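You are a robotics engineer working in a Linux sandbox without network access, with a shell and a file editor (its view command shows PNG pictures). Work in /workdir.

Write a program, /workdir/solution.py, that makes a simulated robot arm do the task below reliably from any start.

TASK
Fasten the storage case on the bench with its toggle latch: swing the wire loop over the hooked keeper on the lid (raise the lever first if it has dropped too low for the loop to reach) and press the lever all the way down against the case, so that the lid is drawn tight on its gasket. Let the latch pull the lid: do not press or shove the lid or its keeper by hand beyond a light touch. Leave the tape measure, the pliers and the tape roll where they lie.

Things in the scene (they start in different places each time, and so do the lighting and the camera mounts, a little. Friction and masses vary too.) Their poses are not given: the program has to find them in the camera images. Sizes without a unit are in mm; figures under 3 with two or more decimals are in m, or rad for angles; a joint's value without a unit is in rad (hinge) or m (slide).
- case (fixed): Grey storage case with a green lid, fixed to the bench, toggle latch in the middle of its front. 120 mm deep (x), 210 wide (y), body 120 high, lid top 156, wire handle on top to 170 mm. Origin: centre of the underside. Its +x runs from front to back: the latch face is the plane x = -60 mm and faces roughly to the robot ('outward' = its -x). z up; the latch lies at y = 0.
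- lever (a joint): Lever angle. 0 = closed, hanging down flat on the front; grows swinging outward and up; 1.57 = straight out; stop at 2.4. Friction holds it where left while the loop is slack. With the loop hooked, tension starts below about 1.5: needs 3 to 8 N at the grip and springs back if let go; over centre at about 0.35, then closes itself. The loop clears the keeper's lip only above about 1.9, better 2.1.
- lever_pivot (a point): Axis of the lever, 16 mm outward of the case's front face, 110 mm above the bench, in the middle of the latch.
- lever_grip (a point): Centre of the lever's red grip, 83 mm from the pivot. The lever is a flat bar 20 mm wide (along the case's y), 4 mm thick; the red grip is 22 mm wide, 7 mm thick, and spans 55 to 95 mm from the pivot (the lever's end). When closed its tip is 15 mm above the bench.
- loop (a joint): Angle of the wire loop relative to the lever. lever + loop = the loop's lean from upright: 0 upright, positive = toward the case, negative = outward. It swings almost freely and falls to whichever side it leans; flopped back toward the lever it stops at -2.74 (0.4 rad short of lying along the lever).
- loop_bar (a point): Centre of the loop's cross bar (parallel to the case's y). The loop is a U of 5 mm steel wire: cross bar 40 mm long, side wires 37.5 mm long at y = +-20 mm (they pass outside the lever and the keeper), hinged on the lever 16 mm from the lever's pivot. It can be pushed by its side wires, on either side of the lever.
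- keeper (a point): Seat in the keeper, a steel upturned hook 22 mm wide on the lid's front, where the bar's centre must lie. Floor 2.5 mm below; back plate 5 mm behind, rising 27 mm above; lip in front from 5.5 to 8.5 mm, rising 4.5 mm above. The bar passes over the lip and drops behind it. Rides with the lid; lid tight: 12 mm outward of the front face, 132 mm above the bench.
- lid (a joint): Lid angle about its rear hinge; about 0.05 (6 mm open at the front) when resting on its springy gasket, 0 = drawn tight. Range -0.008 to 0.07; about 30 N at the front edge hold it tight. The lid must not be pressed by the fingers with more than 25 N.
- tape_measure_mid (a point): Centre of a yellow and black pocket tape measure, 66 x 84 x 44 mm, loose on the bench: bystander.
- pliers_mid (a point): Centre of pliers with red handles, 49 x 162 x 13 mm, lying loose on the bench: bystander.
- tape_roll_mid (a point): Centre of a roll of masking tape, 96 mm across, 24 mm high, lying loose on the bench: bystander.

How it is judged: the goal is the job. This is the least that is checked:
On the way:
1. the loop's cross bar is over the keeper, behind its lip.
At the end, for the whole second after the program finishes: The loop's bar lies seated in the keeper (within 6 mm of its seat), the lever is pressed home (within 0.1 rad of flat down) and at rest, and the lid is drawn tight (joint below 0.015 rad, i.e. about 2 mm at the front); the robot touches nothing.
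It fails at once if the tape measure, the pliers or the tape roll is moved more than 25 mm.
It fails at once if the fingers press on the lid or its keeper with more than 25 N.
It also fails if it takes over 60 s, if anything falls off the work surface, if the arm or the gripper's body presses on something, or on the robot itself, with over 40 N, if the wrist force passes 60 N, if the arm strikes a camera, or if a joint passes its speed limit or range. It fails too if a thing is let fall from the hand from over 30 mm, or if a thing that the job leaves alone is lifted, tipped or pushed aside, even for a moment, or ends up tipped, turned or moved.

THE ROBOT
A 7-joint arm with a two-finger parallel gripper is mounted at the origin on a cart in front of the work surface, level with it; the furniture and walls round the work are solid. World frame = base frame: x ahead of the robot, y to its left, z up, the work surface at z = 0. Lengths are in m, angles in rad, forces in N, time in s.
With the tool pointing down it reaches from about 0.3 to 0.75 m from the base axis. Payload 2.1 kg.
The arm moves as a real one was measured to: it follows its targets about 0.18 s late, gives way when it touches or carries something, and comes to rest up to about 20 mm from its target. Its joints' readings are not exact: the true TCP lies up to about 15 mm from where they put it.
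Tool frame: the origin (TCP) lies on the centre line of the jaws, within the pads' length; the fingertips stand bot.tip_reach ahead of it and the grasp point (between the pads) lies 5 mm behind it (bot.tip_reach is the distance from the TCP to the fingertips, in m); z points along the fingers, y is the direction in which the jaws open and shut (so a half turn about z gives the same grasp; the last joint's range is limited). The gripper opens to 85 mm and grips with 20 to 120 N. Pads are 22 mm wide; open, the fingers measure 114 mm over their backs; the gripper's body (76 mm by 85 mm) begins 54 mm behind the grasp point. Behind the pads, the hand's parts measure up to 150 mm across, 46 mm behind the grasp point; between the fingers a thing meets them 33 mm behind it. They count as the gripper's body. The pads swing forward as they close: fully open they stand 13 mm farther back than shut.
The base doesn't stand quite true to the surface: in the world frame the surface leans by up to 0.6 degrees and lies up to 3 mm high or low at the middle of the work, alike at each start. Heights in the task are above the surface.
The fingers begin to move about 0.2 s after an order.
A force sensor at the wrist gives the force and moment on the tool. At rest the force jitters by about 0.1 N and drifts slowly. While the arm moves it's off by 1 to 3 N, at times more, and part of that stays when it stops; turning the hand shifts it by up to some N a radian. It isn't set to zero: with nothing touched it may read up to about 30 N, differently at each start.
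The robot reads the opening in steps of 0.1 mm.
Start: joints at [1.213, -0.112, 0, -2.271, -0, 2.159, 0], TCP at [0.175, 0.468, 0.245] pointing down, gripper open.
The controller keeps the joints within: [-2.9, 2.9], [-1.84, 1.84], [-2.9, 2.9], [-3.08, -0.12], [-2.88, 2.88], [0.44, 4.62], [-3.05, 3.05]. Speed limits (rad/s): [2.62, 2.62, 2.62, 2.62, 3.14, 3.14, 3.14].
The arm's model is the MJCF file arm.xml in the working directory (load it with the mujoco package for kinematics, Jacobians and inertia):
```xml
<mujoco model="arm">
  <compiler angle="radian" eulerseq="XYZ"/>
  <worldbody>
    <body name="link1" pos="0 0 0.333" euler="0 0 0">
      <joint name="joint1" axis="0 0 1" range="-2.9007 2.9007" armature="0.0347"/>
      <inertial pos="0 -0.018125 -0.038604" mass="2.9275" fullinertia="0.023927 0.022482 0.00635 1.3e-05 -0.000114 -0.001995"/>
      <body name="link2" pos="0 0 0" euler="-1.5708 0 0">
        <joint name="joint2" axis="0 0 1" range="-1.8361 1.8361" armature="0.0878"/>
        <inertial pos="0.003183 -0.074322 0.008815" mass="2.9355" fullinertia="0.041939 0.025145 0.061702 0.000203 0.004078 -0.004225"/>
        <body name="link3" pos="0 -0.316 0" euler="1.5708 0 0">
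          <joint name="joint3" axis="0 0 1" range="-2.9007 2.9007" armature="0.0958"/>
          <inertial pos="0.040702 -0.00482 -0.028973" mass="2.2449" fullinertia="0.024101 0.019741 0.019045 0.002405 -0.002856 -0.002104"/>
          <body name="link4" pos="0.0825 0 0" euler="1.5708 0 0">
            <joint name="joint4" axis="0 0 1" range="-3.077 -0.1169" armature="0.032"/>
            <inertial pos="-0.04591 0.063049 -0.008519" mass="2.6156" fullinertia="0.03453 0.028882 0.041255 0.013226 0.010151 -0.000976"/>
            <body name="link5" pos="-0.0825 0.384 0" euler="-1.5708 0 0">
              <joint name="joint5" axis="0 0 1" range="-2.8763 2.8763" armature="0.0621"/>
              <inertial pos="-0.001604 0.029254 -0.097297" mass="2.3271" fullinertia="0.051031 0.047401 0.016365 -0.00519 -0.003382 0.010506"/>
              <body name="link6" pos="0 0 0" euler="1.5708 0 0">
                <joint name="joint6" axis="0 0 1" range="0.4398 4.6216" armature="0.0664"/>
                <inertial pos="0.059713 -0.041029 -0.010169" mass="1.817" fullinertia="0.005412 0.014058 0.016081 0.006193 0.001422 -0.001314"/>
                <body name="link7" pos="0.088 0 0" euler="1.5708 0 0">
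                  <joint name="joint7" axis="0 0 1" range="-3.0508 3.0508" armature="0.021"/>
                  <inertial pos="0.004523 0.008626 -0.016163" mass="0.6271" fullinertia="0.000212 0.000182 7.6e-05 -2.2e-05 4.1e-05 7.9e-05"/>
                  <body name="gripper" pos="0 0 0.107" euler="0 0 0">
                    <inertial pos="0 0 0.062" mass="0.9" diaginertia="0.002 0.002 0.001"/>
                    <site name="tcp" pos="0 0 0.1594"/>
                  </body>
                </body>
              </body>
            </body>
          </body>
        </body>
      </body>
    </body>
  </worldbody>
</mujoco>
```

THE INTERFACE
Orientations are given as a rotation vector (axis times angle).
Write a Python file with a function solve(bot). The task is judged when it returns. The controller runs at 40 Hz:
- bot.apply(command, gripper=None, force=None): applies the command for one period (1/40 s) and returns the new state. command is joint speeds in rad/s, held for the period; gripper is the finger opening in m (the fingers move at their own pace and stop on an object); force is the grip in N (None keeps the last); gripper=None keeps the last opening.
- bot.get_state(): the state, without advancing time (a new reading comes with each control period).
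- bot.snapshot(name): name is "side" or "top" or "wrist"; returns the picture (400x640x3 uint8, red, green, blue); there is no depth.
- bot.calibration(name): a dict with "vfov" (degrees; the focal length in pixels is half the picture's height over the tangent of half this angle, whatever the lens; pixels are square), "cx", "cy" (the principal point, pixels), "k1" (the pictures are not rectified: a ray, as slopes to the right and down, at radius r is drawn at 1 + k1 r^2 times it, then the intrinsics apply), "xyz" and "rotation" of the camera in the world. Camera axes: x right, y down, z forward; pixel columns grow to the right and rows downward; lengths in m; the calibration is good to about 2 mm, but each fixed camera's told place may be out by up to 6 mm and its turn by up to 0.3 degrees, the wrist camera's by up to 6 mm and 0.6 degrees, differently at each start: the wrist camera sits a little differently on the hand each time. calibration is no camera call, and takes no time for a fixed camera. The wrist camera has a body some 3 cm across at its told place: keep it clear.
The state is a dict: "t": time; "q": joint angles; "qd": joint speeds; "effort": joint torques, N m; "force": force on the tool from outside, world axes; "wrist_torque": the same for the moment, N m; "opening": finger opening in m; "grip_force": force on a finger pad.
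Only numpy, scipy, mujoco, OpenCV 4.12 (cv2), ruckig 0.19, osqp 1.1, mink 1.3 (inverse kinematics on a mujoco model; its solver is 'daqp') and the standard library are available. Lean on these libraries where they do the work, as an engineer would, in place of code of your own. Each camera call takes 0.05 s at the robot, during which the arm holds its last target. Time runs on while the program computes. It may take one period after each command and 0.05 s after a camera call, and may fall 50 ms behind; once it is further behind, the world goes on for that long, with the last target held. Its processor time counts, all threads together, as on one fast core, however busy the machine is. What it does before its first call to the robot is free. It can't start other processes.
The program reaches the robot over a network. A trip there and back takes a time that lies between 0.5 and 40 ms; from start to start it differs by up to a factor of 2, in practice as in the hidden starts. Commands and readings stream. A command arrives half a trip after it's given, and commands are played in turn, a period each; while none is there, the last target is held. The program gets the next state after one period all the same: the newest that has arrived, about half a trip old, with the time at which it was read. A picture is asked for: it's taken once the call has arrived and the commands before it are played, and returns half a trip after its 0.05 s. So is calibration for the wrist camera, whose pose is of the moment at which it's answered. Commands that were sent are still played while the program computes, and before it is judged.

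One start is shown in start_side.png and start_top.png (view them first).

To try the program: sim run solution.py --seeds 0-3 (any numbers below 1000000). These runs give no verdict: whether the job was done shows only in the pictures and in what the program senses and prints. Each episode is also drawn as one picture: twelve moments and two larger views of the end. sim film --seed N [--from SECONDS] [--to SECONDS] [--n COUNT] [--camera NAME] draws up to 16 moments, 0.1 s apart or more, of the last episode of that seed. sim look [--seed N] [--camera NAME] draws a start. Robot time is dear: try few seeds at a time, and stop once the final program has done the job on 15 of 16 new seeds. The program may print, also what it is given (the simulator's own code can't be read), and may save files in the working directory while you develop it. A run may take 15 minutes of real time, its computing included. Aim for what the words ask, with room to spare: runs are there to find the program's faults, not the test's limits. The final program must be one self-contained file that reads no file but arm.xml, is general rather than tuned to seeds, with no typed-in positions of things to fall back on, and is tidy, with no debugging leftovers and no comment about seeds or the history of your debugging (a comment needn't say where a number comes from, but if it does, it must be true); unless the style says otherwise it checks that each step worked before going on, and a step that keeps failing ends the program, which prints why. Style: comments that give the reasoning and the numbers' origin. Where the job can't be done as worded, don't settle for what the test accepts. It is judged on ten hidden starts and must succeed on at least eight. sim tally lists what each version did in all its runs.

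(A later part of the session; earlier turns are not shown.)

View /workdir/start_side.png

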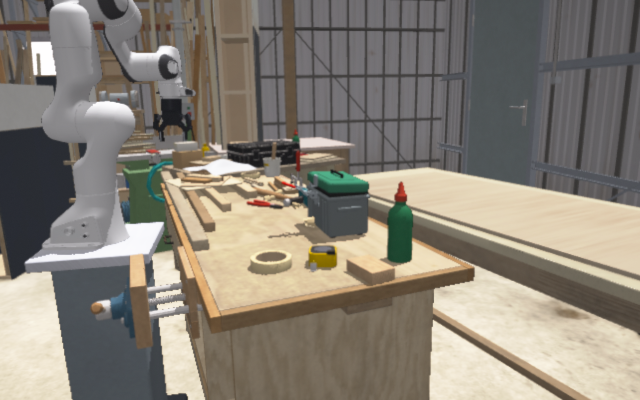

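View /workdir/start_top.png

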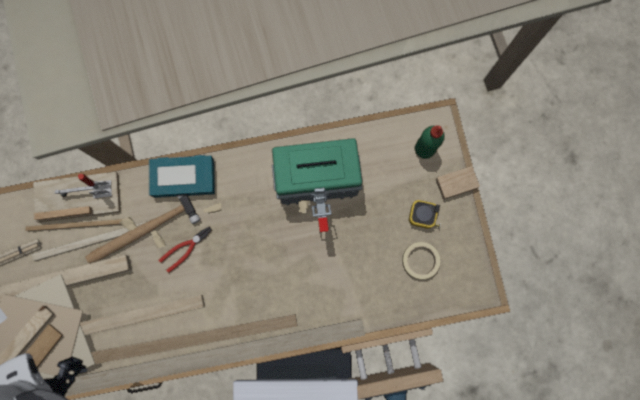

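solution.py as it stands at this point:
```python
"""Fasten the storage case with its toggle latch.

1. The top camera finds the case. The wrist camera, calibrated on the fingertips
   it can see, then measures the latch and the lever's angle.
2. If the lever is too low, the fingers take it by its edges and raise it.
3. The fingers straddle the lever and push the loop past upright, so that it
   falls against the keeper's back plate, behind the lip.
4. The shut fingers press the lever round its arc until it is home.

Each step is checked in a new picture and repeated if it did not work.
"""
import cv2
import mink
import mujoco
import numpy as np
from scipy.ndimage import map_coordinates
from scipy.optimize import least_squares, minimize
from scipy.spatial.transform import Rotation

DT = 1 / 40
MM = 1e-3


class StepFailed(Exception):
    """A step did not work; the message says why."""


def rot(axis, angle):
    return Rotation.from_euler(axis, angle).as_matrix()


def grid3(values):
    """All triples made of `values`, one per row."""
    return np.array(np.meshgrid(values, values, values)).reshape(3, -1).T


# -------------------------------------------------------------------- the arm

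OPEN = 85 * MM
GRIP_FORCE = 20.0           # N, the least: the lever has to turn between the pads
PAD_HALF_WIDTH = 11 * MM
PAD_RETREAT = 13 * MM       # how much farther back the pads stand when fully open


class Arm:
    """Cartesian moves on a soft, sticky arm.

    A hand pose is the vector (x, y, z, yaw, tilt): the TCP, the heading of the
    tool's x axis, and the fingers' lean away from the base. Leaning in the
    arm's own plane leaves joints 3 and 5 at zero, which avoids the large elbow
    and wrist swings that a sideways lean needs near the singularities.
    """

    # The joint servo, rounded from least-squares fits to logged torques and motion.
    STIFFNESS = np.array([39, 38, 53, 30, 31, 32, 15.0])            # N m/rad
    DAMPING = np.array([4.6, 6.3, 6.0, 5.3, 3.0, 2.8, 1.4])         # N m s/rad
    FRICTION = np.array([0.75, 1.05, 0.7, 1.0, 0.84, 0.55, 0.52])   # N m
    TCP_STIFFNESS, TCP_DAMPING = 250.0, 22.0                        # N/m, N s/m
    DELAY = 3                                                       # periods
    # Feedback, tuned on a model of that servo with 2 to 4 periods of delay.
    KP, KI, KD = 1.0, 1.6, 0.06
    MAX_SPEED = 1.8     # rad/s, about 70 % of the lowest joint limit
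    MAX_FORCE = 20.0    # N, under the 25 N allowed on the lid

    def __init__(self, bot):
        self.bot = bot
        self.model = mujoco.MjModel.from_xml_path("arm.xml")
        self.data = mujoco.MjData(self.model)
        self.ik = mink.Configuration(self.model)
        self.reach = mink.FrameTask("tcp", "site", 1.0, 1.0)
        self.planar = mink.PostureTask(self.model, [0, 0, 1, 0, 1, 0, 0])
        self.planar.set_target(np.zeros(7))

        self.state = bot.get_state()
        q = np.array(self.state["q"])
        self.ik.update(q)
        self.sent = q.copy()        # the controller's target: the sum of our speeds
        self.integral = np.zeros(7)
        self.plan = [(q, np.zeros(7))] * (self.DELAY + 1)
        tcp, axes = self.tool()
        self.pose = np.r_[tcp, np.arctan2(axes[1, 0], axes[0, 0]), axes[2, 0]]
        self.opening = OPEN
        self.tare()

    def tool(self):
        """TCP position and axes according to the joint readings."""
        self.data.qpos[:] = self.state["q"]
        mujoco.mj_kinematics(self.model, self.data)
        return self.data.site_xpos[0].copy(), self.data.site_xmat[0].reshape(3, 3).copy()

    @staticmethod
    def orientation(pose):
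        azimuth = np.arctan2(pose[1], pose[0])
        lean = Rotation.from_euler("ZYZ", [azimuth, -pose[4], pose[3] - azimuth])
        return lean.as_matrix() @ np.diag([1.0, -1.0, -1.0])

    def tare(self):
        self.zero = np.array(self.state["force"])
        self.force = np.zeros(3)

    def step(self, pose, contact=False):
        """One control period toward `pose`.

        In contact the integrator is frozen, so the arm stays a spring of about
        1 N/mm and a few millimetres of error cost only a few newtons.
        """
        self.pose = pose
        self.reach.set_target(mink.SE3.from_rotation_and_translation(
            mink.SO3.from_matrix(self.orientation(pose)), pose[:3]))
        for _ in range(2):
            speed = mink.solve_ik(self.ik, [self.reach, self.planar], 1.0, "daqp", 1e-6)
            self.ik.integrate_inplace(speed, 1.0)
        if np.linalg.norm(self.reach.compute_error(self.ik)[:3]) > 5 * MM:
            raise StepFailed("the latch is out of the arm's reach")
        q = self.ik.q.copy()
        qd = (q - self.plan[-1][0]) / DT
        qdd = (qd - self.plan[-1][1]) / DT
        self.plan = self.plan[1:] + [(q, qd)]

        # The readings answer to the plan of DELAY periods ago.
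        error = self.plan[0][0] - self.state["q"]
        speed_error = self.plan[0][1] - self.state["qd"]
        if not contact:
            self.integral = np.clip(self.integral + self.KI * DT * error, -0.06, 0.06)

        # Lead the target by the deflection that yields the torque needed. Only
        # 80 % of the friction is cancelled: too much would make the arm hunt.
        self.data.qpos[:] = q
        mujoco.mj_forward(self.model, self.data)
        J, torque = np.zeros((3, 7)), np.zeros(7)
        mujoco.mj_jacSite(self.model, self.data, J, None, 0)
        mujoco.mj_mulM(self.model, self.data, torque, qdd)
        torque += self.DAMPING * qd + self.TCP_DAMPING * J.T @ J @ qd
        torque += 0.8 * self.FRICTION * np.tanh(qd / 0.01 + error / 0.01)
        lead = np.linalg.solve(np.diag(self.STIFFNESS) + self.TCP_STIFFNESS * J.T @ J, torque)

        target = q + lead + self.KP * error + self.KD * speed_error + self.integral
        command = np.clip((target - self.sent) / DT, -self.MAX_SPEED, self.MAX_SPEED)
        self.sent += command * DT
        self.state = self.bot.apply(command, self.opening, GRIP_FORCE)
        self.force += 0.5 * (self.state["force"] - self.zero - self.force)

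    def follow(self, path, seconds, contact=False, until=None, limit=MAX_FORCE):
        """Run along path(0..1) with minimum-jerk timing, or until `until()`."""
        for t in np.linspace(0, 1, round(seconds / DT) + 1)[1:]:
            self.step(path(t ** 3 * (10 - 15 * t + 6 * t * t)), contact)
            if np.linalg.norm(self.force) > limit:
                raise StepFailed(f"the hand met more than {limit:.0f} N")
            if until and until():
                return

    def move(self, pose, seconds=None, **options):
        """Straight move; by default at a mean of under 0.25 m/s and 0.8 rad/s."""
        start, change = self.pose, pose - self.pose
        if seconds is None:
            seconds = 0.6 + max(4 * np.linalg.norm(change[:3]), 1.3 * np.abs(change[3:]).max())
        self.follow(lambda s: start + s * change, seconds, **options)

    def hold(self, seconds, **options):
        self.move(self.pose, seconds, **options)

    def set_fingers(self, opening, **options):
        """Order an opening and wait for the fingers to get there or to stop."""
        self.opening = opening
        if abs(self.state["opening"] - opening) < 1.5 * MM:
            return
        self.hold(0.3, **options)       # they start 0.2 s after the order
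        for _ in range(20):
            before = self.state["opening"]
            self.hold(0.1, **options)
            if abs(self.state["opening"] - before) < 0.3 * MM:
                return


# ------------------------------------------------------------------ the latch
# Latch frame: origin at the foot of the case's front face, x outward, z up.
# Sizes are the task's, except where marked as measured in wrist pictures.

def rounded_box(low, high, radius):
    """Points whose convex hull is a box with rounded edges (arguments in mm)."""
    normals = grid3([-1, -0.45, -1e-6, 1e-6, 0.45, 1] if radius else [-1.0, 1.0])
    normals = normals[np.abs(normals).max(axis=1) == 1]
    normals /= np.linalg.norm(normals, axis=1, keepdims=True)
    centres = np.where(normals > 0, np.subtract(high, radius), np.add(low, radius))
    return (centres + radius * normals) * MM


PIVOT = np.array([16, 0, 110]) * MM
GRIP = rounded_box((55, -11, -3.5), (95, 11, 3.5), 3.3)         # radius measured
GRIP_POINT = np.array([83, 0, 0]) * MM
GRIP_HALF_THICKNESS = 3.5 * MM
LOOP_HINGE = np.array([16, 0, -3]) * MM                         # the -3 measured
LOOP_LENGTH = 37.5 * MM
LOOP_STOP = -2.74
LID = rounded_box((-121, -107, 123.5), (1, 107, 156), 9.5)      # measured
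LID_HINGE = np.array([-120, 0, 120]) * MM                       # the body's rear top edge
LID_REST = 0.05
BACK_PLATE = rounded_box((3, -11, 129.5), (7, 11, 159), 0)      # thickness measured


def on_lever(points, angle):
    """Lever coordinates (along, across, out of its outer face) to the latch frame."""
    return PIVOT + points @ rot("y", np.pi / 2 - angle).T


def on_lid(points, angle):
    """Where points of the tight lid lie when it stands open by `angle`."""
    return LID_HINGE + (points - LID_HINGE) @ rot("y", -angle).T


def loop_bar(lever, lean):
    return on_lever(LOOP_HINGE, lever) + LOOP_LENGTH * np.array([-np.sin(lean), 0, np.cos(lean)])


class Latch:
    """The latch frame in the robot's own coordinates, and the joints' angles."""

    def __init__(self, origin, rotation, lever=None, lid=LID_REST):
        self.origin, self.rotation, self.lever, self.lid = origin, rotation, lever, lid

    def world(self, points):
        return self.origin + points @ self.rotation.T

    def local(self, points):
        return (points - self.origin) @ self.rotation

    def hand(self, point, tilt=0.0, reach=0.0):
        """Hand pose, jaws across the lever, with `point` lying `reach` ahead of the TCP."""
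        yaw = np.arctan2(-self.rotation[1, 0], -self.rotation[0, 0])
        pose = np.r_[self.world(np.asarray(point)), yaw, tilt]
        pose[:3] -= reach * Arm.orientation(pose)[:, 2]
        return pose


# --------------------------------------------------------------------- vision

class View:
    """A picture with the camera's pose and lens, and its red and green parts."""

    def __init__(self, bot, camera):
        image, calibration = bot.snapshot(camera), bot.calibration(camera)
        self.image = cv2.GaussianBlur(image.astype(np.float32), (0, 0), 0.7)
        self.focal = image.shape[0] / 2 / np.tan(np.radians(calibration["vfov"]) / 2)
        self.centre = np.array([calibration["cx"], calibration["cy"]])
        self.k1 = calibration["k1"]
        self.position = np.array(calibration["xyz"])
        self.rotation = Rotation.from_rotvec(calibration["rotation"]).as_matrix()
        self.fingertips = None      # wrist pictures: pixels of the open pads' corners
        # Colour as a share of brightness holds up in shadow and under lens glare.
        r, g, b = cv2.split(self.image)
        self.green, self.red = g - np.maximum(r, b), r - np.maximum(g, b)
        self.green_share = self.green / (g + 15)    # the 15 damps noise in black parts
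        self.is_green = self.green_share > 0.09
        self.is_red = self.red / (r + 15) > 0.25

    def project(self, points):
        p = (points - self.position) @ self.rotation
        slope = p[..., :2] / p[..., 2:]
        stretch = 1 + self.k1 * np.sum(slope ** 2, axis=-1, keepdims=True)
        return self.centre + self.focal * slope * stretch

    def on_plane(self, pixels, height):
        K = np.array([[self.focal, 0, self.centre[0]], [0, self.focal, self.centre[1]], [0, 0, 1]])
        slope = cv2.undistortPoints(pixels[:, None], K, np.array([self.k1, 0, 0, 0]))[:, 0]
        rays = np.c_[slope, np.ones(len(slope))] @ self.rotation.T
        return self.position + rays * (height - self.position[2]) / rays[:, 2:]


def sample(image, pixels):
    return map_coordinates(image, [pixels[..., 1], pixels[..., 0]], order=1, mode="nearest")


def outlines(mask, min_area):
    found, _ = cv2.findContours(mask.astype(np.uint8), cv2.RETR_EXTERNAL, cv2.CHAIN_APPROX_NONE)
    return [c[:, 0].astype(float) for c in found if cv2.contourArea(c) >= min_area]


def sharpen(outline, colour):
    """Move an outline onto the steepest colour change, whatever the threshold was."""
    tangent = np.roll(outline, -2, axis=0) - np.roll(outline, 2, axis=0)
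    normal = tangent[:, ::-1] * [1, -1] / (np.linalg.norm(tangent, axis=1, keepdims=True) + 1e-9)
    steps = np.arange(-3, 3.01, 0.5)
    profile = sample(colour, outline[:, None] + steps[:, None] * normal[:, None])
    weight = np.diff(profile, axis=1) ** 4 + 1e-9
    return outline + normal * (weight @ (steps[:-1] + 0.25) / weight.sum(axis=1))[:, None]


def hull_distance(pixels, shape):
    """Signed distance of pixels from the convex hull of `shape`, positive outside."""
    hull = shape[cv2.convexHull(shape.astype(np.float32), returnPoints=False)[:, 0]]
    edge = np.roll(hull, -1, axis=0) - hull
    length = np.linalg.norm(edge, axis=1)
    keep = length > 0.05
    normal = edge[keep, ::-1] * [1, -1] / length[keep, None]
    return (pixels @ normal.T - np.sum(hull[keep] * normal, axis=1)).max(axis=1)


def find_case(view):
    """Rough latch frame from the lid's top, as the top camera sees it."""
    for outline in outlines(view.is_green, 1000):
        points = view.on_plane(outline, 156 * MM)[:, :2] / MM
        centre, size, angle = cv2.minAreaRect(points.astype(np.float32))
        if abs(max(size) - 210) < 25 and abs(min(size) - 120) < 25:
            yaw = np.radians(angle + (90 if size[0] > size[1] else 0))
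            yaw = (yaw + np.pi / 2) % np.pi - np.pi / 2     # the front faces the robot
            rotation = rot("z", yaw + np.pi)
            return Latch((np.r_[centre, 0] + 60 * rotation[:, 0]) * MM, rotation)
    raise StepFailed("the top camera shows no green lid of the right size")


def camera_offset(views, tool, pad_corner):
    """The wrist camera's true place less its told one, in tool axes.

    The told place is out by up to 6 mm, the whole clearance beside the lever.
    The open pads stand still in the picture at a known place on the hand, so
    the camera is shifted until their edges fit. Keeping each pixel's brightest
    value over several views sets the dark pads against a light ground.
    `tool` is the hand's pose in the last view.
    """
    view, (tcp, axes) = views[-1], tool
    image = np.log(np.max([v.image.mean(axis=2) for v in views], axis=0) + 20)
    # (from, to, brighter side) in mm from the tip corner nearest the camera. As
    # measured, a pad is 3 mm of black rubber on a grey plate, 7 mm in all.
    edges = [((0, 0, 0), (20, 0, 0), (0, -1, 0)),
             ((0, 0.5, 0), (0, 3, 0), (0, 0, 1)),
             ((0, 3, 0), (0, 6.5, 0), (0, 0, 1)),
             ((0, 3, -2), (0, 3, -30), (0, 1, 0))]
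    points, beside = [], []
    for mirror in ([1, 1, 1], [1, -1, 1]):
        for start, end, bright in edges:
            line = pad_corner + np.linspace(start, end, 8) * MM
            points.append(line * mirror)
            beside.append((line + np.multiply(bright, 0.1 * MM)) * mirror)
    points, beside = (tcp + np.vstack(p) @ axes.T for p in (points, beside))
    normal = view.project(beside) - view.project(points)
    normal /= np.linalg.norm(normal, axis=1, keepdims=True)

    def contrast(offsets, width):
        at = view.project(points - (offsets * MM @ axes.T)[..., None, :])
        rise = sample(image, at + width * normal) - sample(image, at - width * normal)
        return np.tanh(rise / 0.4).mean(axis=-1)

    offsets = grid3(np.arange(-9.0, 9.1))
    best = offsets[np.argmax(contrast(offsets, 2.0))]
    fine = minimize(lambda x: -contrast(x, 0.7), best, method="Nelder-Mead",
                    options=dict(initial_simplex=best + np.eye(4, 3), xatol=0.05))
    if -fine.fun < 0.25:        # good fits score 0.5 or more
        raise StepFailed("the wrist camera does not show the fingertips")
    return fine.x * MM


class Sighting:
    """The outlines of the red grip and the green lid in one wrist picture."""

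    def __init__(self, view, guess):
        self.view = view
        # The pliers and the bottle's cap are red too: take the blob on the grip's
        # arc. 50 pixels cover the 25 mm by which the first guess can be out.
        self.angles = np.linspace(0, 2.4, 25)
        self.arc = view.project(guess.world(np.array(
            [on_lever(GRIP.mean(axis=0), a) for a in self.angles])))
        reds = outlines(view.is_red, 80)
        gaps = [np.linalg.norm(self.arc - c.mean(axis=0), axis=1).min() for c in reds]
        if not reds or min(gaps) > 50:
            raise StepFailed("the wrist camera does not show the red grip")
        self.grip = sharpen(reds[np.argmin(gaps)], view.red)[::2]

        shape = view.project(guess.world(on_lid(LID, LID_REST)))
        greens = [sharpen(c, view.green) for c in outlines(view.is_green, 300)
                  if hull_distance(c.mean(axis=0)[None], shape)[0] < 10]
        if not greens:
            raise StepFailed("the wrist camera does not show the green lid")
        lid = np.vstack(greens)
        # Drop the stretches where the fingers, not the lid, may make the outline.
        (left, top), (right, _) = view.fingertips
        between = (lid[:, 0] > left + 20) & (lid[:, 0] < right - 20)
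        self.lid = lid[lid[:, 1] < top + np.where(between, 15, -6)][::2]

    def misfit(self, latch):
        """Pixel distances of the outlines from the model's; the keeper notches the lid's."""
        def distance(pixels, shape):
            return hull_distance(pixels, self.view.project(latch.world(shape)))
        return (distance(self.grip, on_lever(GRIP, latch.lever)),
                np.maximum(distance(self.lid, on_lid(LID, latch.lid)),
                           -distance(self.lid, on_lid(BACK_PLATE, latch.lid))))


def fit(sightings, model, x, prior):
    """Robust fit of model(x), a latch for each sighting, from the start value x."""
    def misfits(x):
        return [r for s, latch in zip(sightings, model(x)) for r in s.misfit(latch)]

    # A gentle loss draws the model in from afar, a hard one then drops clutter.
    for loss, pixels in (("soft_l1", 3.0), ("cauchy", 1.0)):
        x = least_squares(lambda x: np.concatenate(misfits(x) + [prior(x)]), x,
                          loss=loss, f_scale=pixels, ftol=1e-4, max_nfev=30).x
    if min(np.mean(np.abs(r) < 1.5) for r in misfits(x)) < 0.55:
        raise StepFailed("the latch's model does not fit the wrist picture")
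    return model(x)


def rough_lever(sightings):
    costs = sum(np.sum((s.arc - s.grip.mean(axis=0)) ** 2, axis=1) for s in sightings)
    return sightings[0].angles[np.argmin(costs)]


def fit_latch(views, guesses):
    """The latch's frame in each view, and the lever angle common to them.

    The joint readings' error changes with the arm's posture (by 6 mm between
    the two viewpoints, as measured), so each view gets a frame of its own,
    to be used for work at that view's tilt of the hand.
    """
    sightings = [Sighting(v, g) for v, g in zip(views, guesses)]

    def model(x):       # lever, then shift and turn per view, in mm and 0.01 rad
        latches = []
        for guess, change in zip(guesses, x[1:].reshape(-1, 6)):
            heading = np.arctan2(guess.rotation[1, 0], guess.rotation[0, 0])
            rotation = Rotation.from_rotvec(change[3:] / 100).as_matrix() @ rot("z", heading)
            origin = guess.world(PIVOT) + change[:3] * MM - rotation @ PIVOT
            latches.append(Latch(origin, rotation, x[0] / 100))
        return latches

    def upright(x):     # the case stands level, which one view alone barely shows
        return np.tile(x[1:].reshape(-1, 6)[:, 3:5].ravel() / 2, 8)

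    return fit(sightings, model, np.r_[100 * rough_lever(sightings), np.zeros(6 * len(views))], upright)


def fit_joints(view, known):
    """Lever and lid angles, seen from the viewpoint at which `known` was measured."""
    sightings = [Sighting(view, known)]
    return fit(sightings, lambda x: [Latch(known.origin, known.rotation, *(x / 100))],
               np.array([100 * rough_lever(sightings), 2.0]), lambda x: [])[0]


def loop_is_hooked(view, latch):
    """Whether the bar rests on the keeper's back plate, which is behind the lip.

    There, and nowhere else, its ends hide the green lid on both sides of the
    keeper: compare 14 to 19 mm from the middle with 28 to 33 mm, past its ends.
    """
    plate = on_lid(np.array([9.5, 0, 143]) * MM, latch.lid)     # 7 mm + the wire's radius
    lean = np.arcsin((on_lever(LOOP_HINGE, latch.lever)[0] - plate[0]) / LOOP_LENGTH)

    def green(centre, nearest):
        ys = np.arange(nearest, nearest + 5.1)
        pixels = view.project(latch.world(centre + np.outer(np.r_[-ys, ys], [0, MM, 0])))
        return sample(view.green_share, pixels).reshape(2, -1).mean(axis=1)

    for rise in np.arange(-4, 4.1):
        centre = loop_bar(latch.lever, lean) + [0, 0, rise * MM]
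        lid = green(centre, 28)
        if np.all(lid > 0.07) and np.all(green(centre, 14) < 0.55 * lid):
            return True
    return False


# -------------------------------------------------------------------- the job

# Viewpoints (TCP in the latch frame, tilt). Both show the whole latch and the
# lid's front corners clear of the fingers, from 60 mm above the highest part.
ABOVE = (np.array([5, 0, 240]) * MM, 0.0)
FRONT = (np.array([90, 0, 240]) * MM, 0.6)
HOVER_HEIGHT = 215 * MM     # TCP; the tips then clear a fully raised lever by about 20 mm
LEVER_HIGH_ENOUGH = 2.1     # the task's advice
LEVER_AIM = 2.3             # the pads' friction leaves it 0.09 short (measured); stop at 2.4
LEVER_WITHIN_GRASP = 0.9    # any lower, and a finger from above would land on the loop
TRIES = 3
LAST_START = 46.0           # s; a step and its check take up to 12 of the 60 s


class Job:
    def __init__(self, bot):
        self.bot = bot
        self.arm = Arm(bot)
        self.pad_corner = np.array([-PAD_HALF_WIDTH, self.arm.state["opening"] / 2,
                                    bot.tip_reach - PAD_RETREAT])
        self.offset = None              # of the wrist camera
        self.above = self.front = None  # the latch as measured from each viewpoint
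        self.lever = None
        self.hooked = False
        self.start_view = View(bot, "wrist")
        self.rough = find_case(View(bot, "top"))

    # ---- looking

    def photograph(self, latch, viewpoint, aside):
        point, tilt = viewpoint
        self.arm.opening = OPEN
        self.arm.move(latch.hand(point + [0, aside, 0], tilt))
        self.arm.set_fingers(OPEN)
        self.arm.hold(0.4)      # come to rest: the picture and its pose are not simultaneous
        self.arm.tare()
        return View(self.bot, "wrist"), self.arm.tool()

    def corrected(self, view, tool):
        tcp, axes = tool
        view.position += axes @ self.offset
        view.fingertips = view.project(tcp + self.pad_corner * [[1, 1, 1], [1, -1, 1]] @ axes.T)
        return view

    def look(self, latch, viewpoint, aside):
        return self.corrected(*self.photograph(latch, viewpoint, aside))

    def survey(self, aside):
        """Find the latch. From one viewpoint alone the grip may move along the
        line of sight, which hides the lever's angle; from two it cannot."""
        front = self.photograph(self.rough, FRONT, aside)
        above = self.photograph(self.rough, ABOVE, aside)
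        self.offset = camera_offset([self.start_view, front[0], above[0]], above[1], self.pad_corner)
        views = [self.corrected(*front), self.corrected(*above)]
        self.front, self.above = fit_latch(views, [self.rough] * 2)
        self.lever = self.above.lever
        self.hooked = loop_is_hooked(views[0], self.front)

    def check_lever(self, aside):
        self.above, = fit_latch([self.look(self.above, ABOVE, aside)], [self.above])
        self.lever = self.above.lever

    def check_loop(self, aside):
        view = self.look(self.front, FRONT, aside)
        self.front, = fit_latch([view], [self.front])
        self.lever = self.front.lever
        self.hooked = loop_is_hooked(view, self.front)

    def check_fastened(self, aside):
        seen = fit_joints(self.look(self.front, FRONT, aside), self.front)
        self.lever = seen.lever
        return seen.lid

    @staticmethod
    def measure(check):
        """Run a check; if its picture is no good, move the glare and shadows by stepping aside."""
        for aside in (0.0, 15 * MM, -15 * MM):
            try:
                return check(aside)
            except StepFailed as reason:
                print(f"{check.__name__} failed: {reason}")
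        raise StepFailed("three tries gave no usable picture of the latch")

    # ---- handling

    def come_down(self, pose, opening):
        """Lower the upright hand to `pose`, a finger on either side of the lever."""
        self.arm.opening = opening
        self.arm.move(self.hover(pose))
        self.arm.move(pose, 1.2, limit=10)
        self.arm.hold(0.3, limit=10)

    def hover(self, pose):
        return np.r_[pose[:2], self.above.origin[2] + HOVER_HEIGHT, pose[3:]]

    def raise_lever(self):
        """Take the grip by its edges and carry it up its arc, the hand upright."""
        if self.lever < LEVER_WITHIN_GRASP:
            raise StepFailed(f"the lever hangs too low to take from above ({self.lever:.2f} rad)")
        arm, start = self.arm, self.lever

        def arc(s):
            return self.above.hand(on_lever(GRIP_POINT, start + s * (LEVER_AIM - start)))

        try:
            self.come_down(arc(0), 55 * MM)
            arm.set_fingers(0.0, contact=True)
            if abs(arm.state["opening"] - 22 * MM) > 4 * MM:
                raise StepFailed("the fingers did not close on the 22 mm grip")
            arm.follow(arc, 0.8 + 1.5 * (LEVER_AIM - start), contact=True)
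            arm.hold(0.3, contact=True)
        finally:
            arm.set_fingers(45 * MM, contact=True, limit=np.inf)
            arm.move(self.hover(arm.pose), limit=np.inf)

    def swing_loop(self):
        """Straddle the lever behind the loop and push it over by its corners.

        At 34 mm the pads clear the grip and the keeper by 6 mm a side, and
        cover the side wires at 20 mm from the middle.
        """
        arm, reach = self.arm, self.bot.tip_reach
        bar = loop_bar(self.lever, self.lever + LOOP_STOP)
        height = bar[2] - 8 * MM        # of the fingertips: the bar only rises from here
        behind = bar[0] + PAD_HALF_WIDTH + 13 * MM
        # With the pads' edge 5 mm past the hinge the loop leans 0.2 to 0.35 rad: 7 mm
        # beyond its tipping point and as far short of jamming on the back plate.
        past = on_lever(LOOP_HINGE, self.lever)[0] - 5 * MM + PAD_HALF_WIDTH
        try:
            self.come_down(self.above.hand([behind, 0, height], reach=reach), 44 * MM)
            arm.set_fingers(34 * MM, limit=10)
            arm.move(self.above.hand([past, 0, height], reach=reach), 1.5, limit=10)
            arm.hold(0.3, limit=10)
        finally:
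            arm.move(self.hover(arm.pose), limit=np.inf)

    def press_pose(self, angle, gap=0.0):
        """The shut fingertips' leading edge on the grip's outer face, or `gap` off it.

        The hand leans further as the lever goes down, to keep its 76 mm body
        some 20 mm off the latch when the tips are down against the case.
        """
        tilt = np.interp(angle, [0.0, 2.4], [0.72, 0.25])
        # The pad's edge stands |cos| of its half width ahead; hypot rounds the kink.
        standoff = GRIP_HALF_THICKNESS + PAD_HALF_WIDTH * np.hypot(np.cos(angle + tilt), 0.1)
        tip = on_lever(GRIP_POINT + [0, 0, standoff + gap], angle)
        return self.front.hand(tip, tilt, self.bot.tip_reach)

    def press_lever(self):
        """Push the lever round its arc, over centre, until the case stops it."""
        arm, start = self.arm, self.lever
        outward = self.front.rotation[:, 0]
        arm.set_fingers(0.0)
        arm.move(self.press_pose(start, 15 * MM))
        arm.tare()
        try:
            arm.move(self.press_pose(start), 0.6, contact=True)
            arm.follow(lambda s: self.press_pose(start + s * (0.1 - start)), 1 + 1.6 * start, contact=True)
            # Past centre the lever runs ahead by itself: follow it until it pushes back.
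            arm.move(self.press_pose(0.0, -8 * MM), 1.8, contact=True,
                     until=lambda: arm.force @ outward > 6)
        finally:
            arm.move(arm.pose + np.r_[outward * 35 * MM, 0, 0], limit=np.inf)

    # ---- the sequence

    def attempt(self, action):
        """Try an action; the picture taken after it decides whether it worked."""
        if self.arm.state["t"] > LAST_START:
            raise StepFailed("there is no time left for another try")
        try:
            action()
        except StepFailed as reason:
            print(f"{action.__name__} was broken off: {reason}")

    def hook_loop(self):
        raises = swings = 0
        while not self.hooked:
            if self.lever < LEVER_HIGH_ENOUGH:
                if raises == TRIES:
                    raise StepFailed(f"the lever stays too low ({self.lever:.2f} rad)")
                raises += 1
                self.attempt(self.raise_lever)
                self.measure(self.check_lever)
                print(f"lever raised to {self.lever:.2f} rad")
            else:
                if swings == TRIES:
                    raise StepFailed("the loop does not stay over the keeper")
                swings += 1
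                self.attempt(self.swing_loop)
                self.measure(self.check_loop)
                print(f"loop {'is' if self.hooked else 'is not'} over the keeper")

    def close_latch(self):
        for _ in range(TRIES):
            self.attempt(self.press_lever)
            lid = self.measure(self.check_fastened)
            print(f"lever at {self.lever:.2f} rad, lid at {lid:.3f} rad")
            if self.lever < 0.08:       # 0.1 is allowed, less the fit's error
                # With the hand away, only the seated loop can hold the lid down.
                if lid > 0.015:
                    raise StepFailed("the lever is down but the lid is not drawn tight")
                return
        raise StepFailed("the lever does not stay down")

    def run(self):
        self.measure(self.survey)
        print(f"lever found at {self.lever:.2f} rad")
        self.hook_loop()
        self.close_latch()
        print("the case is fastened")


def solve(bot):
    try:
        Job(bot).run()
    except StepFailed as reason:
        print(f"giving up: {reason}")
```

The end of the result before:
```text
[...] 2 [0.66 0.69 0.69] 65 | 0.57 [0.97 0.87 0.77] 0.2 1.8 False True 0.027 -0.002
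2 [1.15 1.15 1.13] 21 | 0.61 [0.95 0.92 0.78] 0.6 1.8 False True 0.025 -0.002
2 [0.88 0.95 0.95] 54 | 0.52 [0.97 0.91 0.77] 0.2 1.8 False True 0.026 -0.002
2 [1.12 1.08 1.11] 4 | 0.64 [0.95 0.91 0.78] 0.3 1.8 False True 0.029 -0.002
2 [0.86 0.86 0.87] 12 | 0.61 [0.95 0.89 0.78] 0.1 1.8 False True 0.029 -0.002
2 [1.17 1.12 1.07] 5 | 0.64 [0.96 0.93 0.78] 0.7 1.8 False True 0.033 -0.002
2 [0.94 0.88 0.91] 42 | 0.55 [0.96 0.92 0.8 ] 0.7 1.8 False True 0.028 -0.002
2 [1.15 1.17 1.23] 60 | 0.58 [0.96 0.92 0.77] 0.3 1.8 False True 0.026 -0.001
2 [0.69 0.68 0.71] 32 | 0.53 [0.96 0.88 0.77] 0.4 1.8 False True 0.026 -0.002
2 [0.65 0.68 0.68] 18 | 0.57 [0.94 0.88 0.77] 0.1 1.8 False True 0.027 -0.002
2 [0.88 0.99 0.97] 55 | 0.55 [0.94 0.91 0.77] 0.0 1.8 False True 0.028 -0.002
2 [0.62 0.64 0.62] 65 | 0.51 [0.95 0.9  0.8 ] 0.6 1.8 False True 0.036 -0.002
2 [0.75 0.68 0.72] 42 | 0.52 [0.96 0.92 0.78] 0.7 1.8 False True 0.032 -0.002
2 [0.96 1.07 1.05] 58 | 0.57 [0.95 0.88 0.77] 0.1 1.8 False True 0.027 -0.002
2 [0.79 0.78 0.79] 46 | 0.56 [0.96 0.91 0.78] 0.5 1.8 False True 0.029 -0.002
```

```bash
cd /workdir; sed -e "s/    except StepFailed as r: print(.*/    except StepFailed as r:\n        print(n,gain,r,Q,g.origin*1e3-ref[:3]);T=[]\n        for v in V[1:3]:\n            s=Sighting(v,g);im=v.image[...,::-1].astype('u1').copy()\n            for p in np.vstack([s.grip,s.lid]).round().astype(int): im[p[1],p[0]]=(0,255,255)\n            T.append(cv2.resize(im[60:330,130:520],None,fx=2,fy=2))\n        cv2.imwrite(f'f{n}.png',np.hstack(T))/" -e "s/^        print(n,gain,round.*/        pass/" dev/t5.py > dev/t6.py; OMP_NUM_THREADS=1 python dev/t6.py; python -c "
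import cv2,numpy as np;cv2.imwrite('a.png',np.vstack([cv2.imread('f0.png'),cv2.imread('f1.png')]))"
```

View /workdir/a.png

```text
0 [1.1  1.03 1.13] the latch's model does not fit the wrist picture [np.float64(0.36253776435045315)] [  -0.2     6.17 -125.05]
1 [0.74 0.68 0.7 ] the latch's model does not fit the wrist picture [np.float64(0.5086206896551724)] [   8.13   15.09 -121.33]
```

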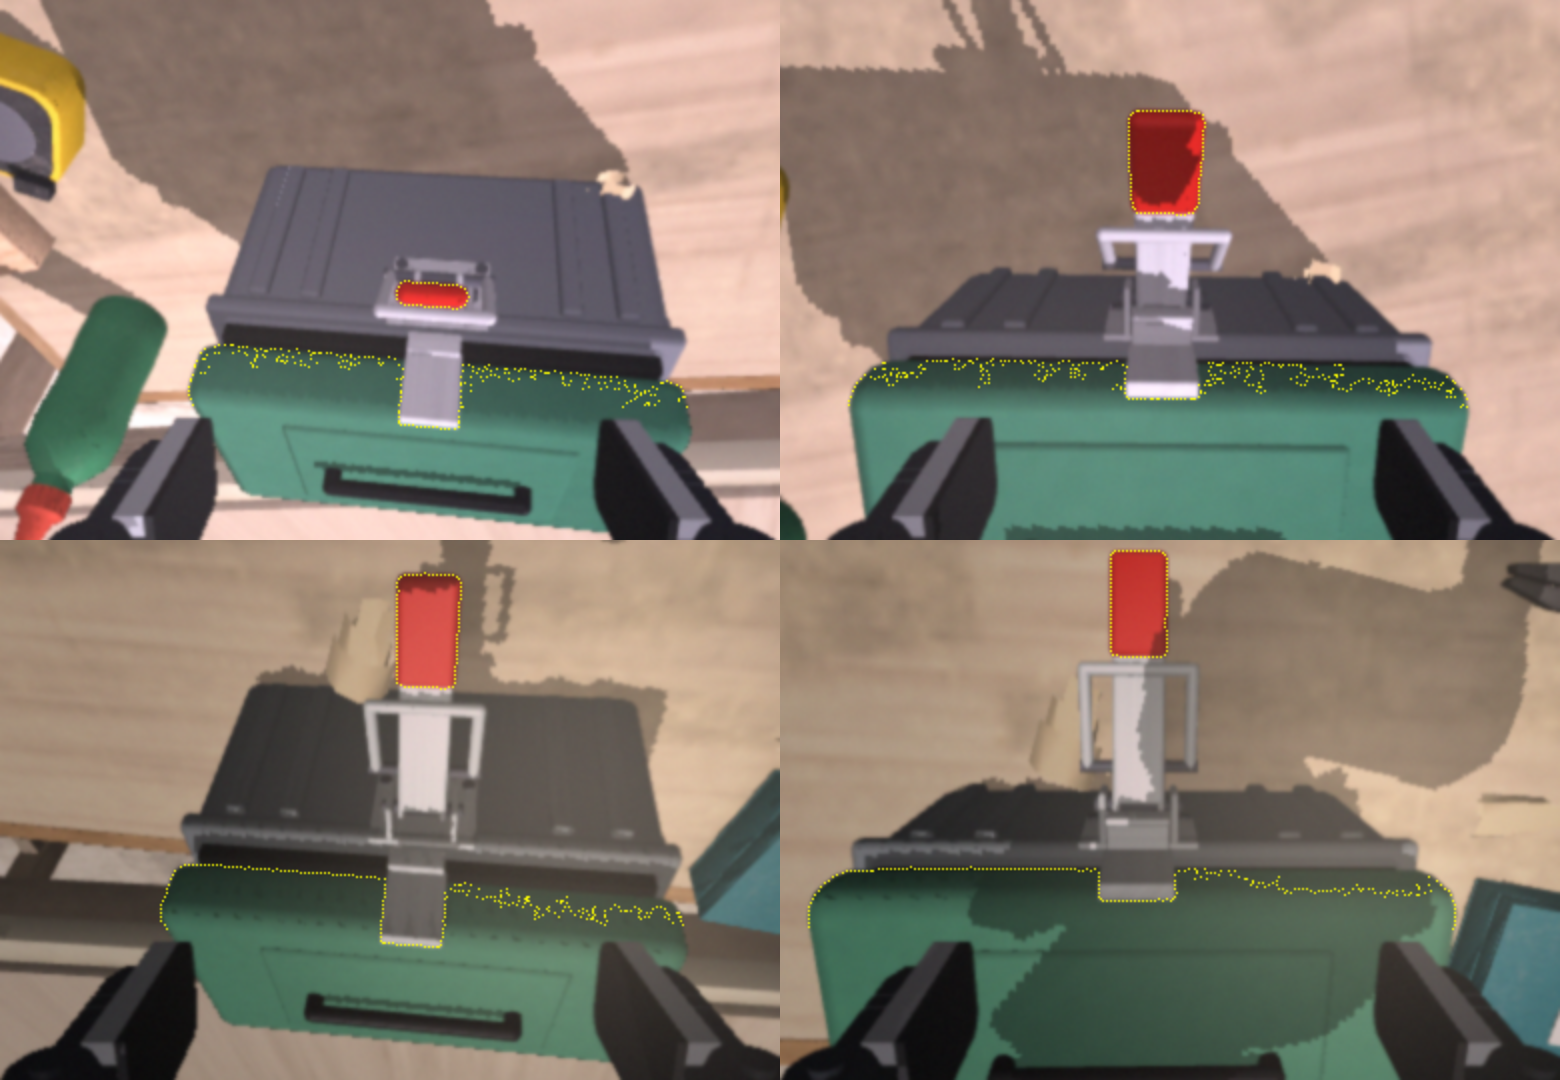

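```bash
cd /workdir; python - <<'E'
s=open('solution.py').read()
a='''        # Colour as a share of brightness holds up in shadow and under lens glare.
        r, g, b = cv2.split(self.image)
'''
b='''        # Take out any green or pink cast, judged by the nearly grey pixels. Colour
        # as a share of brightness then holds up in shadow and under lens glare.
        r, g, b = cv2.split(self.image)
        high, low = np.maximum.reduce([r, g, b]), np.minimum.reduce([r, g, b])
        grey = (low > 0.8 * high) & (low > 30)
        if grey.any():
            g = g * np.median((r + b)[grey] / (2 * g[grey]))
'''
assert a in s
s=s.replace(a,b).replace("self.green_share > 0.09","self.green_share > 0.075")
open('solution.py','w').write(s)
E
OMP_NUM_THREADS=1 python dev/t5.py | cut -c1-120; python - <<'E'
exec(open('solution.py').read())
import pickle
F=[l.split()[-1] for l in open('dev/looks.txt')]
c=pickle.load(open('dev/e0.pk','rb'))['top'][0]
class B:
    def __init__(s,p):s.p=p
    def snapshot(s,n):return s.p[0]
    def calibration(s,n):return s.p[1]
for a in F[::2]:
    v=View(B((cv2.imread(a)[...,::-1],c)),'');find_case(v)
    o=max(outlines(v.is_green,1000),key=len);print(np.sort(cv2.minAreaRect((v.on_plane(o,.156)[:,:2]*1e3).astype('f4'))[1]).round(),end='')
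E
```

```text
0 [1. 1. 1.] 0 | 0.71 [0.95 0.88 0.77] 0.0 2.25 False True 0.035 -0.003
0 [1.02 1.05 1.01] 69 | 0.69 [0.93 0.9  0.77] 0.3 2.25 False True 0.028 -0.002
0 [1.14 1.14 1.19] 53 | 0.63 [0.93 0.91 0.77] 0.3 2.24 False True 0.03 -0.003
0 [1.06 1.12 1.05] 69 | 0.6 [0.97 0.91 0.77] 0.8 2.25 False True 0.037 -0.003
0 [1.21 1.1  1.14] 31 | 0.68 [0.98 0.92 0.78] 0.5 2.25 False True 0.032 -0.003
0 [0.84 0.86 0.86] 49 | 0.68 [0.93 0.9  0.77] 0.2 2.25 False True 0.031 -0.003
0 [0.88 0.89 0.81] 42 | 0.64 [0.97 0.91 0.77] 0.4 2.25 False True 0.035 -0.003
0 [0.64 0.68 0.63] 38 | 0.63 [0.99 0.92 0.77] 0.6 2.25 False True 0.033 -0.002
0 [0.86 0.92 0.83] 13 | 0.68 [0.98 0.9  0.78] 0.5 2.25 False True 0.035 -0.003
0 [0.98 1.01 0.97] 67 | 0.62 [0.94 0.91 0.77] 0.5 2.25 False True 0.038 -0.003
0 [0.91 0.95 0.97] 38 | 0.65 [0.95 0.9  0.77] 0.3 2.25 False True 0.029 -0.002
0 [0.87 0.87 0.89] 20 | 0.68 [0.94 0.91 0.77] 0.3 2.25 False True 0.029 -0.002
0 [0.67 0.73 0.68] 18 | 0.66 [0.92 0.89 0.77] 0.2 2.25 False True 0.034 -0.002
0 [0.89 0.91 0.88] 32 | 0.66 [0.99 0.92 0.77] 0.6 2.25 False True 0.032 -0.002
0 [1.1  1.03 1.13] 22 | 0.68 [0.95 0.9  0.8 ] 0.3 2.25 False True 0.028 -0.002
0 [0.97 1.02 1.03] 8 | 0.71 [0.97 0.9  0.77] 0.4 2.25 False True 0.034 -0.002
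1 [1. 1. 1.] 0 | 0.78 [0.9  0.9  0.78] 0.0 1.27 False True 0.028 -0.002
1 [0.74 0.81 0.74] 48 | 0.69 [0.92 0.86 0.78] 0.4 1.27 False True 0.024 -0.002
1 [0.87 0.88 0.9 ] 46 | 0.7 [0.94 0.9  0.78] 0.2 1.27 False True 0.025 -0.002
1 [1.09 1.09 1.03] 32 | 0.74 [0.9  0.91 0.78] 0.5 1.28 False True 0.03 -0.002
1 [1.09 1.02 1.06] 51 | 0.73 [0.94 0.91 0.78] 0.2 1.27 False True 0.023 -0.001
1 [0.75 0.67 0.67] 43 | 0.65 [0.9  0.89 0.78] 0.8 1.27 False True 0.031 -0.002
1 [1.1  1.11 1.09] 27 | 0.76 [0.91 0.89 0.78] 0.3 1.27 False True 0.025 -0.002
1 [0.8  0.88 0.82] 22 | 0.72 [0.92 0.9  0.78] 0.1 1.27 False True 0.024 -0.002
1 [1.01 1.06 0.99] 35 | 0.72 [0.94 0.9  0.78] 0.4 1.27 False True 0.026 -0.002
1 [0.87 0.88 0.89] 22 | 0.73 [0.93 0.89 0.78] 0.3 1.27 False True 0.024 -0.002
1 [0.82 0.85 0.9 ] 59 | 0.67 [0.83 0.88 0.78] 0.2 1.27 False True 0.025 -0.002
1 [1.14 1.24 1.14] 60 | 0.76 [0.95 0.9  0.78] 0.2 1.28 False True 0.022 -0.002
1 [1.11 1.04 1.13] 33 | 0.74 [0.92 0.89 0.78] 0.4 1.27 False True 0.02 -0.002
1 [0.83 0.76 0.77] 20 | 0.72 [0.91 0.92 0.78] 0.6 1.28 False True 0.03 -0.002
1 [0.74 0.68 0.7 ] 65 | 0.65 [0.69 0.75 0.72] 1.0 1.29 False True 0.049 -0.001
1 [0.83 0.79 0.83] 35 | 0.73 [0.94 0.88 0.78] 0.2 1.27 False True 0.022 -0.002
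2 [1. 1. 1.] 0 | 0.64 [0.96 0.91 0.8 ] 0.0 1.8 False True 0.028 -0.002
2 [0.66 0.69 0.69] 65 | 0.57 [0.97 0.87 0.77] 0.3 1.8 False True 0.027 -0.002
2 [1.15 1.15 1.13] 21 | 0.61 [0.95 0.92 0.78] 0.6 1.8 False True 0.025 -0.002
2 [0.88 0.95 0.95] 54 | 0.52 [0.96 0.91 0.77] 0.3 1.8 False True 0.026 -0.002
2 [1.12 1.08 1.11] 4 | 0.64 [0.96 0.92 0.78] 0.2 1.8 False True 0.03 -0.002
2 [0.86 0.86 0.87] 12 | 0.61 [0.95 0.89 0.8 ] 0.1 1.8 False True 0.029 -0.002
2 [1.17 1.12 1.07] 5 | 0.64 [0.96 0.93 0.78] 0.7 1.8 False True 0.032 -0.002
2 [0.94 0.88 0.91] 42 | 0.55 [0.96 0.92 0.78] 0.6 1.8 False True 0.028 -0.002
2 [1.15 1.17 1.23] 60 | 0.58 [0.96 0.92 0.77] 0.3 1.8 False True 0.026 -0.001
2 [0.69 0.68 0.71] 32 | 0.53 [0.95 0.89 0.77] 0.4 1.8 False True 0.027 -0.002
2 [0.65 0.68 0.68] 18 | 0.57 [0.95 0.89 0.77] 0.2 1.8 False True 0.026 -0.002
2 [0.88 0.99 0.97] 55 | 0.55 [0.96 0.92 0.77] 0.2 1.8 False True 0.027 -0.001
2 [0.62 0.64 0.62] 65 | 0.51 [0.95 0.9  0.77] 0.5 1.8 False True 0.036 -0.001
2 [0.75 0.68 0.72] 42 | 0.52 [0.96 0.92 0.78] 0.6 1.8 False True 0.031 -0.002
2 [0.96 1.07 1.05] 58 | 0.57 [0.95 0.91 0.77] 0.3 1.8 False True 0.027 -0.002
2 [0.79 0.78 0.79] 46 | 0.56 [0.96 0.9  0.8 ] 0.4 1.8 False True 0.028 -0.003
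[119. 207.][119. 207.][120. 208.][119. 208.][119. 209.][119. 208.][119. 208.][120. 208.][122. 211.][120. 209.][122. 212.][119. 208.][120. 208.][120. 210.][120. 209.][120. 209.][121. 212.][124. 214.][115. 205.][120. 209.][120. 209.][122. 211.][121. 209.][120. 210.][119. 206.][122. 210.][120. 208.][119. 207.][119. 208.][119. 207.][122. 212.][121. 211.][120. 210.][116. 207.][121. 209.][120. 209.][120. 208.][119. 207.][119. 206.][118. 206.]
```

```bash
cd /workdir; sed -n '/^# -* the job/,$p' solution.py; awk 'length>100' solution.py; sim run solution.py --seeds 100-103
```

```text
# -------------------------------------------------------------------- the job

# Viewpoints (TCP in the latch frame, tilt). Both show the whole latch and the
# lid's front corners clear of the fingers, from 60 mm above the highest part.
ABOVE = (np.array([5, 0, 240]) * MM, 0.0)
FRONT = (np.array([90, 0, 240]) * MM, 0.6)
HOVER_HEIGHT = 215 * MM     # TCP; the tips then clear a fully raised lever by about 20 mm
LEVER_HIGH_ENOUGH = 2.1     # the task's advice
LEVER_AIM = 2.3             # the pads' friction leaves it 0.09 short (measured); stop at 2.4
LEVER_WITHIN_GRASP = 0.9    # any lower, and a finger from above would land on the loop
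TRIES = 3
LAST_START = 46.0           # s; a step and its check take up to 12 of the 60 s


class Job:
    def __init__(self, bot):
        self.bot = bot
        self.arm = Arm(bot)
        self.pad_corner = np.array([-PAD_HALF_WIDTH, self.arm.state["opening"] / 2,
                                    bot.tip_reach - PAD_RETREAT])
        self.offset = None              # of the wrist camera
        self.above = self.front = None  # the latch as measured from each viewpoint
        self.lever = None
        self.hooked = False
        self.start_view = View(bot, "wrist")
        self.rough = find_case(View(bot, "top"))

    # ---- looking

    def photograph(self, latch, viewpoint, aside):
        point, tilt = viewpoint
        self.arm.opening = OPEN
        self.arm.move(latch.hand(point + [0, aside, 0], tilt))
        self.arm.set_fingers(OPEN)
        self.arm.hold(0.4)      # come to rest: the picture and its pose are not simultaneous
        self.arm.tare()
        return View(self.bot, "wrist"), self.arm.tool()

    def corrected(self, view, tool):
        tcp, axes = tool
        view.position += axes @ self.offset
        view.fingertips = view.project(tcp + self.pad_corner * [[1, 1, 1], [1, -1, 1]] @ axes.T)
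        return view

    def look(self, latch, viewpoint, aside):
        return self.corrected(*self.photograph(latch, viewpoint, aside))

    def survey(self, aside):
        """Find the latch. From one viewpoint alone the grip may move along the
        line of sight, which hides the lever's angle; from two it cannot."""
        front = self.photograph(self.rough, FRONT, aside)
        above = self.photograph(self.rough, ABOVE, aside)
        self.offset = camera_offset([self.start_view, front[0], above[0]], above[1], self.pad_corner)
        views = [self.corrected(*front), self.corrected(*above)]
        self.front, self.above = fit_latch(views, [self.rough] * 2)
        self.lever = self.above.lever
        self.hooked = loop_is_hooked(views[0], self.front)

    def check_lever(self, aside):
        self.above, = fit_latch([self.look(self.above, ABOVE, aside)], [self.above])
        self.lever = self.above.lever

    def check_loop(self, aside):
        view = self.look(self.front, FRONT, aside)
        self.front, = fit_latch([view], [self.front])
        self.lever = self.front.lever
        self.hooked = loop_is_hooked(view, self.front)

    def check_fastened(self, aside):
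        seen = fit_joints(self.look(self.front, FRONT, aside), self.front)
        self.lever = seen.lever
        return seen.lid

    @staticmethod
    def measure(check):
        """Run a check; if its picture is no good, move the glare and shadows by stepping aside."""
        for aside in (0.0, 15 * MM, -15 * MM):
            try:
                return check(aside)
            except StepFailed as reason:
                print(f"{check.__name__} failed: {reason}")
        raise StepFailed("three tries gave no usable picture of the latch")

    # ---- handling

    def come_down(self, pose, opening):
        """Lower the upright hand to `pose`, a finger on either side of the lever."""
        self.arm.opening = opening
        self.arm.move(self.hover(pose))
        self.arm.move(pose, 1.2, limit=10)
        self.arm.hold(0.3, limit=10)

    def hover(self, pose):
        return np.r_[pose[:2], self.above.origin[2] + HOVER_HEIGHT, pose[3:]]

    def raise_lever(self):
        """Take the grip by its edges and carry it up its arc, the hand upright."""
        if self.lever < LEVER_WITHIN_GRASP:
            raise StepFailed(f"the lever hangs too low to take from above ({self.lever:.2f} rad)")
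        arm, start = self.arm, self.lever

        def arc(s):
            return self.above.hand(on_lever(GRIP_POINT, start + s * (LEVER_AIM - start)))

        try:
            self.come_down(arc(0), 55 * MM)
            arm.set_fingers(0.0, contact=True)
            if abs(arm.state["opening"] - 22 * MM) > 4 * MM:
                raise StepFailed("the fingers did not close on the 22 mm grip")
            arm.follow(arc, 0.8 + 1.5 * (LEVER_AIM - start), contact=True)
            arm.hold(0.3, contact=True)
        finally:
            arm.set_fingers(45 * MM, contact=True, limit=np.inf)
            arm.move(self.hover(arm.pose), limit=np.inf)

    def swing_loop(self):
        """Straddle the lever behind the loop and push it over by its corners.

        At 34 mm the pads clear the grip and the keeper by 6 mm a side, and
        cover the side wires at 20 mm from the middle.
        """
        arm, reach = self.arm, self.bot.tip_reach
        bar = loop_bar(self.lever, self.lever + LOOP_STOP)
        height = bar[2] - 8 * MM        # of the fingertips: the bar only rises from here
        behind = bar[0] + PAD_HALF_WIDTH + 13 * MM
        # With the pads' edge 5 mm past the hinge the loop leans 0.2 to 0.35 rad: 7 mm
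        # beyond its tipping point and as far short of jamming on the back plate.
        past = on_lever(LOOP_HINGE, self.lever)[0] - 5 * MM + PAD_HALF_WIDTH
        try:
            self.come_down(self.above.hand([behind, 0, height], reach=reach), 44 * MM)
            arm.set_fingers(34 * MM, limit=10)
            arm.move(self.above.hand([past, 0, height], reach=reach), 1.5, limit=10)
            arm.hold(0.3, limit=10)
        finally:
            arm.move(self.hover(arm.pose), limit=np.inf)

    def press_pose(self, angle, gap=0.0):
        """The shut fingertips' leading edge on the grip's outer face, or `gap` off it.

        The hand leans further as the lever goes down, to keep its 76 mm body
        some 20 mm off the latch when the tips are down against the case.
        """
        tilt = np.interp(angle, [0.0, 2.4], [0.72, 0.25])
        # The pad's edge stands |cos| of its half width ahead; hypot rounds the kink.
        standoff = GRIP_HALF_THICKNESS + PAD_HALF_WIDTH * np.hypot(np.cos(angle + tilt), 0.1)
        tip = on_lever(GRIP_POINT + [0, 0, standoff + gap], angle)
        return self.front.hand(tip, tilt, self.bot.tip_reach)

    def press_lever(self):
        """Push the lever round its arc, over centre, until the case stops it."""
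        arm, start = self.arm, self.lever
        outward = self.front.rotation[:, 0]
        arm.set_fingers(0.0)
        arm.move(self.press_pose(start, 15 * MM))
        arm.tare()
        try:
            arm.move(self.press_pose(start), 0.6, contact=True)
            arm.follow(lambda s: self.press_pose(start + s * (0.1 - start)), 1 + 1.6 * start, contact=True)
            # Past centre the lever runs ahead by itself: follow it until it pushes back.
            arm.move(self.press_pose(0.0, -8 * MM), 1.8, contact=True,
                     until=lambda: arm.force @ outward > 6)
        finally:
            arm.move(arm.pose + np.r_[outward * 35 * MM, 0, 0], limit=np.inf)

    # ---- the sequence

    def attempt(self, action):
        """Try an action; the picture taken after it decides whether it worked."""
        if self.arm.state["t"] > LAST_START:
            raise StepFailed("there is no time left for another try")
        try:
            action()
        except StepFailed as reason:
            print(f"{action.__name__} was broken off: {reason}")

    def hook_loop(self):
        raises = swings = 0
        while not self.hooked:
            if self.lever < LEVER_HIGH_ENOUGH:
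                if raises == TRIES:
                    raise StepFailed(f"the lever stays too low ({self.lever:.2f} rad)")
                raises += 1
                self.attempt(self.raise_lever)
                self.measure(self.check_lever)
                print(f"lever raised to {self.lever:.2f} rad")
            else:
                if swings == TRIES:
                    raise StepFailed("the loop does not stay over the keeper")
                swings += 1
                self.attempt(self.swing_loop)
                self.measure(self.check_loop)
                print(f"loop {'is' if self.hooked else 'is not'} over the keeper")

    def close_latch(self):
        for _ in range(TRIES):
            self.attempt(self.press_lever)
            lid = self.measure(self.check_fastened)
            print(f"lever at {self.lever:.2f} rad, lid at {lid:.3f} rad")
            if self.lever < 0.08:       # 0.1 is allowed, less the fit's error
                # With the hand away, only the seated loop can hold the lid down.
                if lid > 0.015:
                    raise StepFailed("the lever is down but the lid is not drawn tight")
                return
        raise StepFailed("the lever does not stay down")

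    def run(self):
        self.measure(self.survey)
        print(f"lever found at {self.lever:.2f} rad")
        self.hook_loop()
        self.close_latch()
        print("the case is fastened")


def solve(bot):
    try:
        Job(bot).run()
    except StepFailed as reason:
        print(f"giving up: {reason}")
    return fit(sightings, model, np.r_[100 * rough_lever(sightings), np.zeros(6 * len(views))], upright)
        self.offset = camera_offset([self.start_view, front[0], above[0]], above[1], self.pad_corner)
            arm.follow(lambda s: self.press_pose(start + s * (0.1 - start)), 1 + 1.6 * start, contact=True)
seed 100: ran (24.82 s, 0.28 s of it while the program computed)
  peaks (forces smoothed over 0.04 s; joint_speed as a share of its limit): {'wrist_N': 8.86, 'joint_speed': 0.48}
  printed:
    lever found at 2.20 rad
    loop is over the keeper
    lever at 0.04 rad, lid at -0.004 rad
    the case is fastened
seed 101: ran (38.84 s, 0.61 s of it while the program computed)
  peaks (forces smoothed over 0.04 s; joint_speed as a share of its limit): {'wrist_N': 8.99, 'joint_speed': 0.48}
  printed:
    survey failed: the latch's model does not fit the wrist picture
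    lever found at 1.31 rad
    lever raised to 2.22 rad
    check_loop failed: the latch's model does not fit the wrist picture
    loop is over the keeper
    lever at 0.02 rad, lid at -0.001 rad
    the case is fastened
seed 102: ran (32.45 s, 0.26 s of it while the program computed)
  peaks (forces smoothed over 0.04 s; joint_speed as a share of its limit): {'wrist_N': 7.51, 'joint_speed': 0.49}
  printed:
    lever found at 2.06 rad
    lever raised to 2.20 rad
    loop is over the keeper
    lever at 0.03 rad, lid at -0.002 rad
    the case is fastened
seed 103: ran (38.83 s, 0.85 s of it while the program computed)
  peaks (forces smoothed over 0.04 s; joint_speed as a share of its limit): {'wrist_N': 8.08, 'joint_speed': 0.47}
  printed:
    survey failed: the latch's model does not fit the wrist picture
    lever found at 1.44 rad
    lever raised to 2.22 rad
    check_loop failed: the latch's model does not fit the wrist picture
    loop is over the keeper
    lever at 0.03 rad, lid at -0.003 rad
    the case is fastened
seed 100 drawn, picture: /workdir/pics/film_13_100.png
seed 101 drawn, picture: /workdir/pics/film_13_101.png
seed 102 drawn, picture: /workdir/pics/film_13_102.png
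seed 103 drawn, picture: /workdir/pics/film_13_103.png
4 run
```

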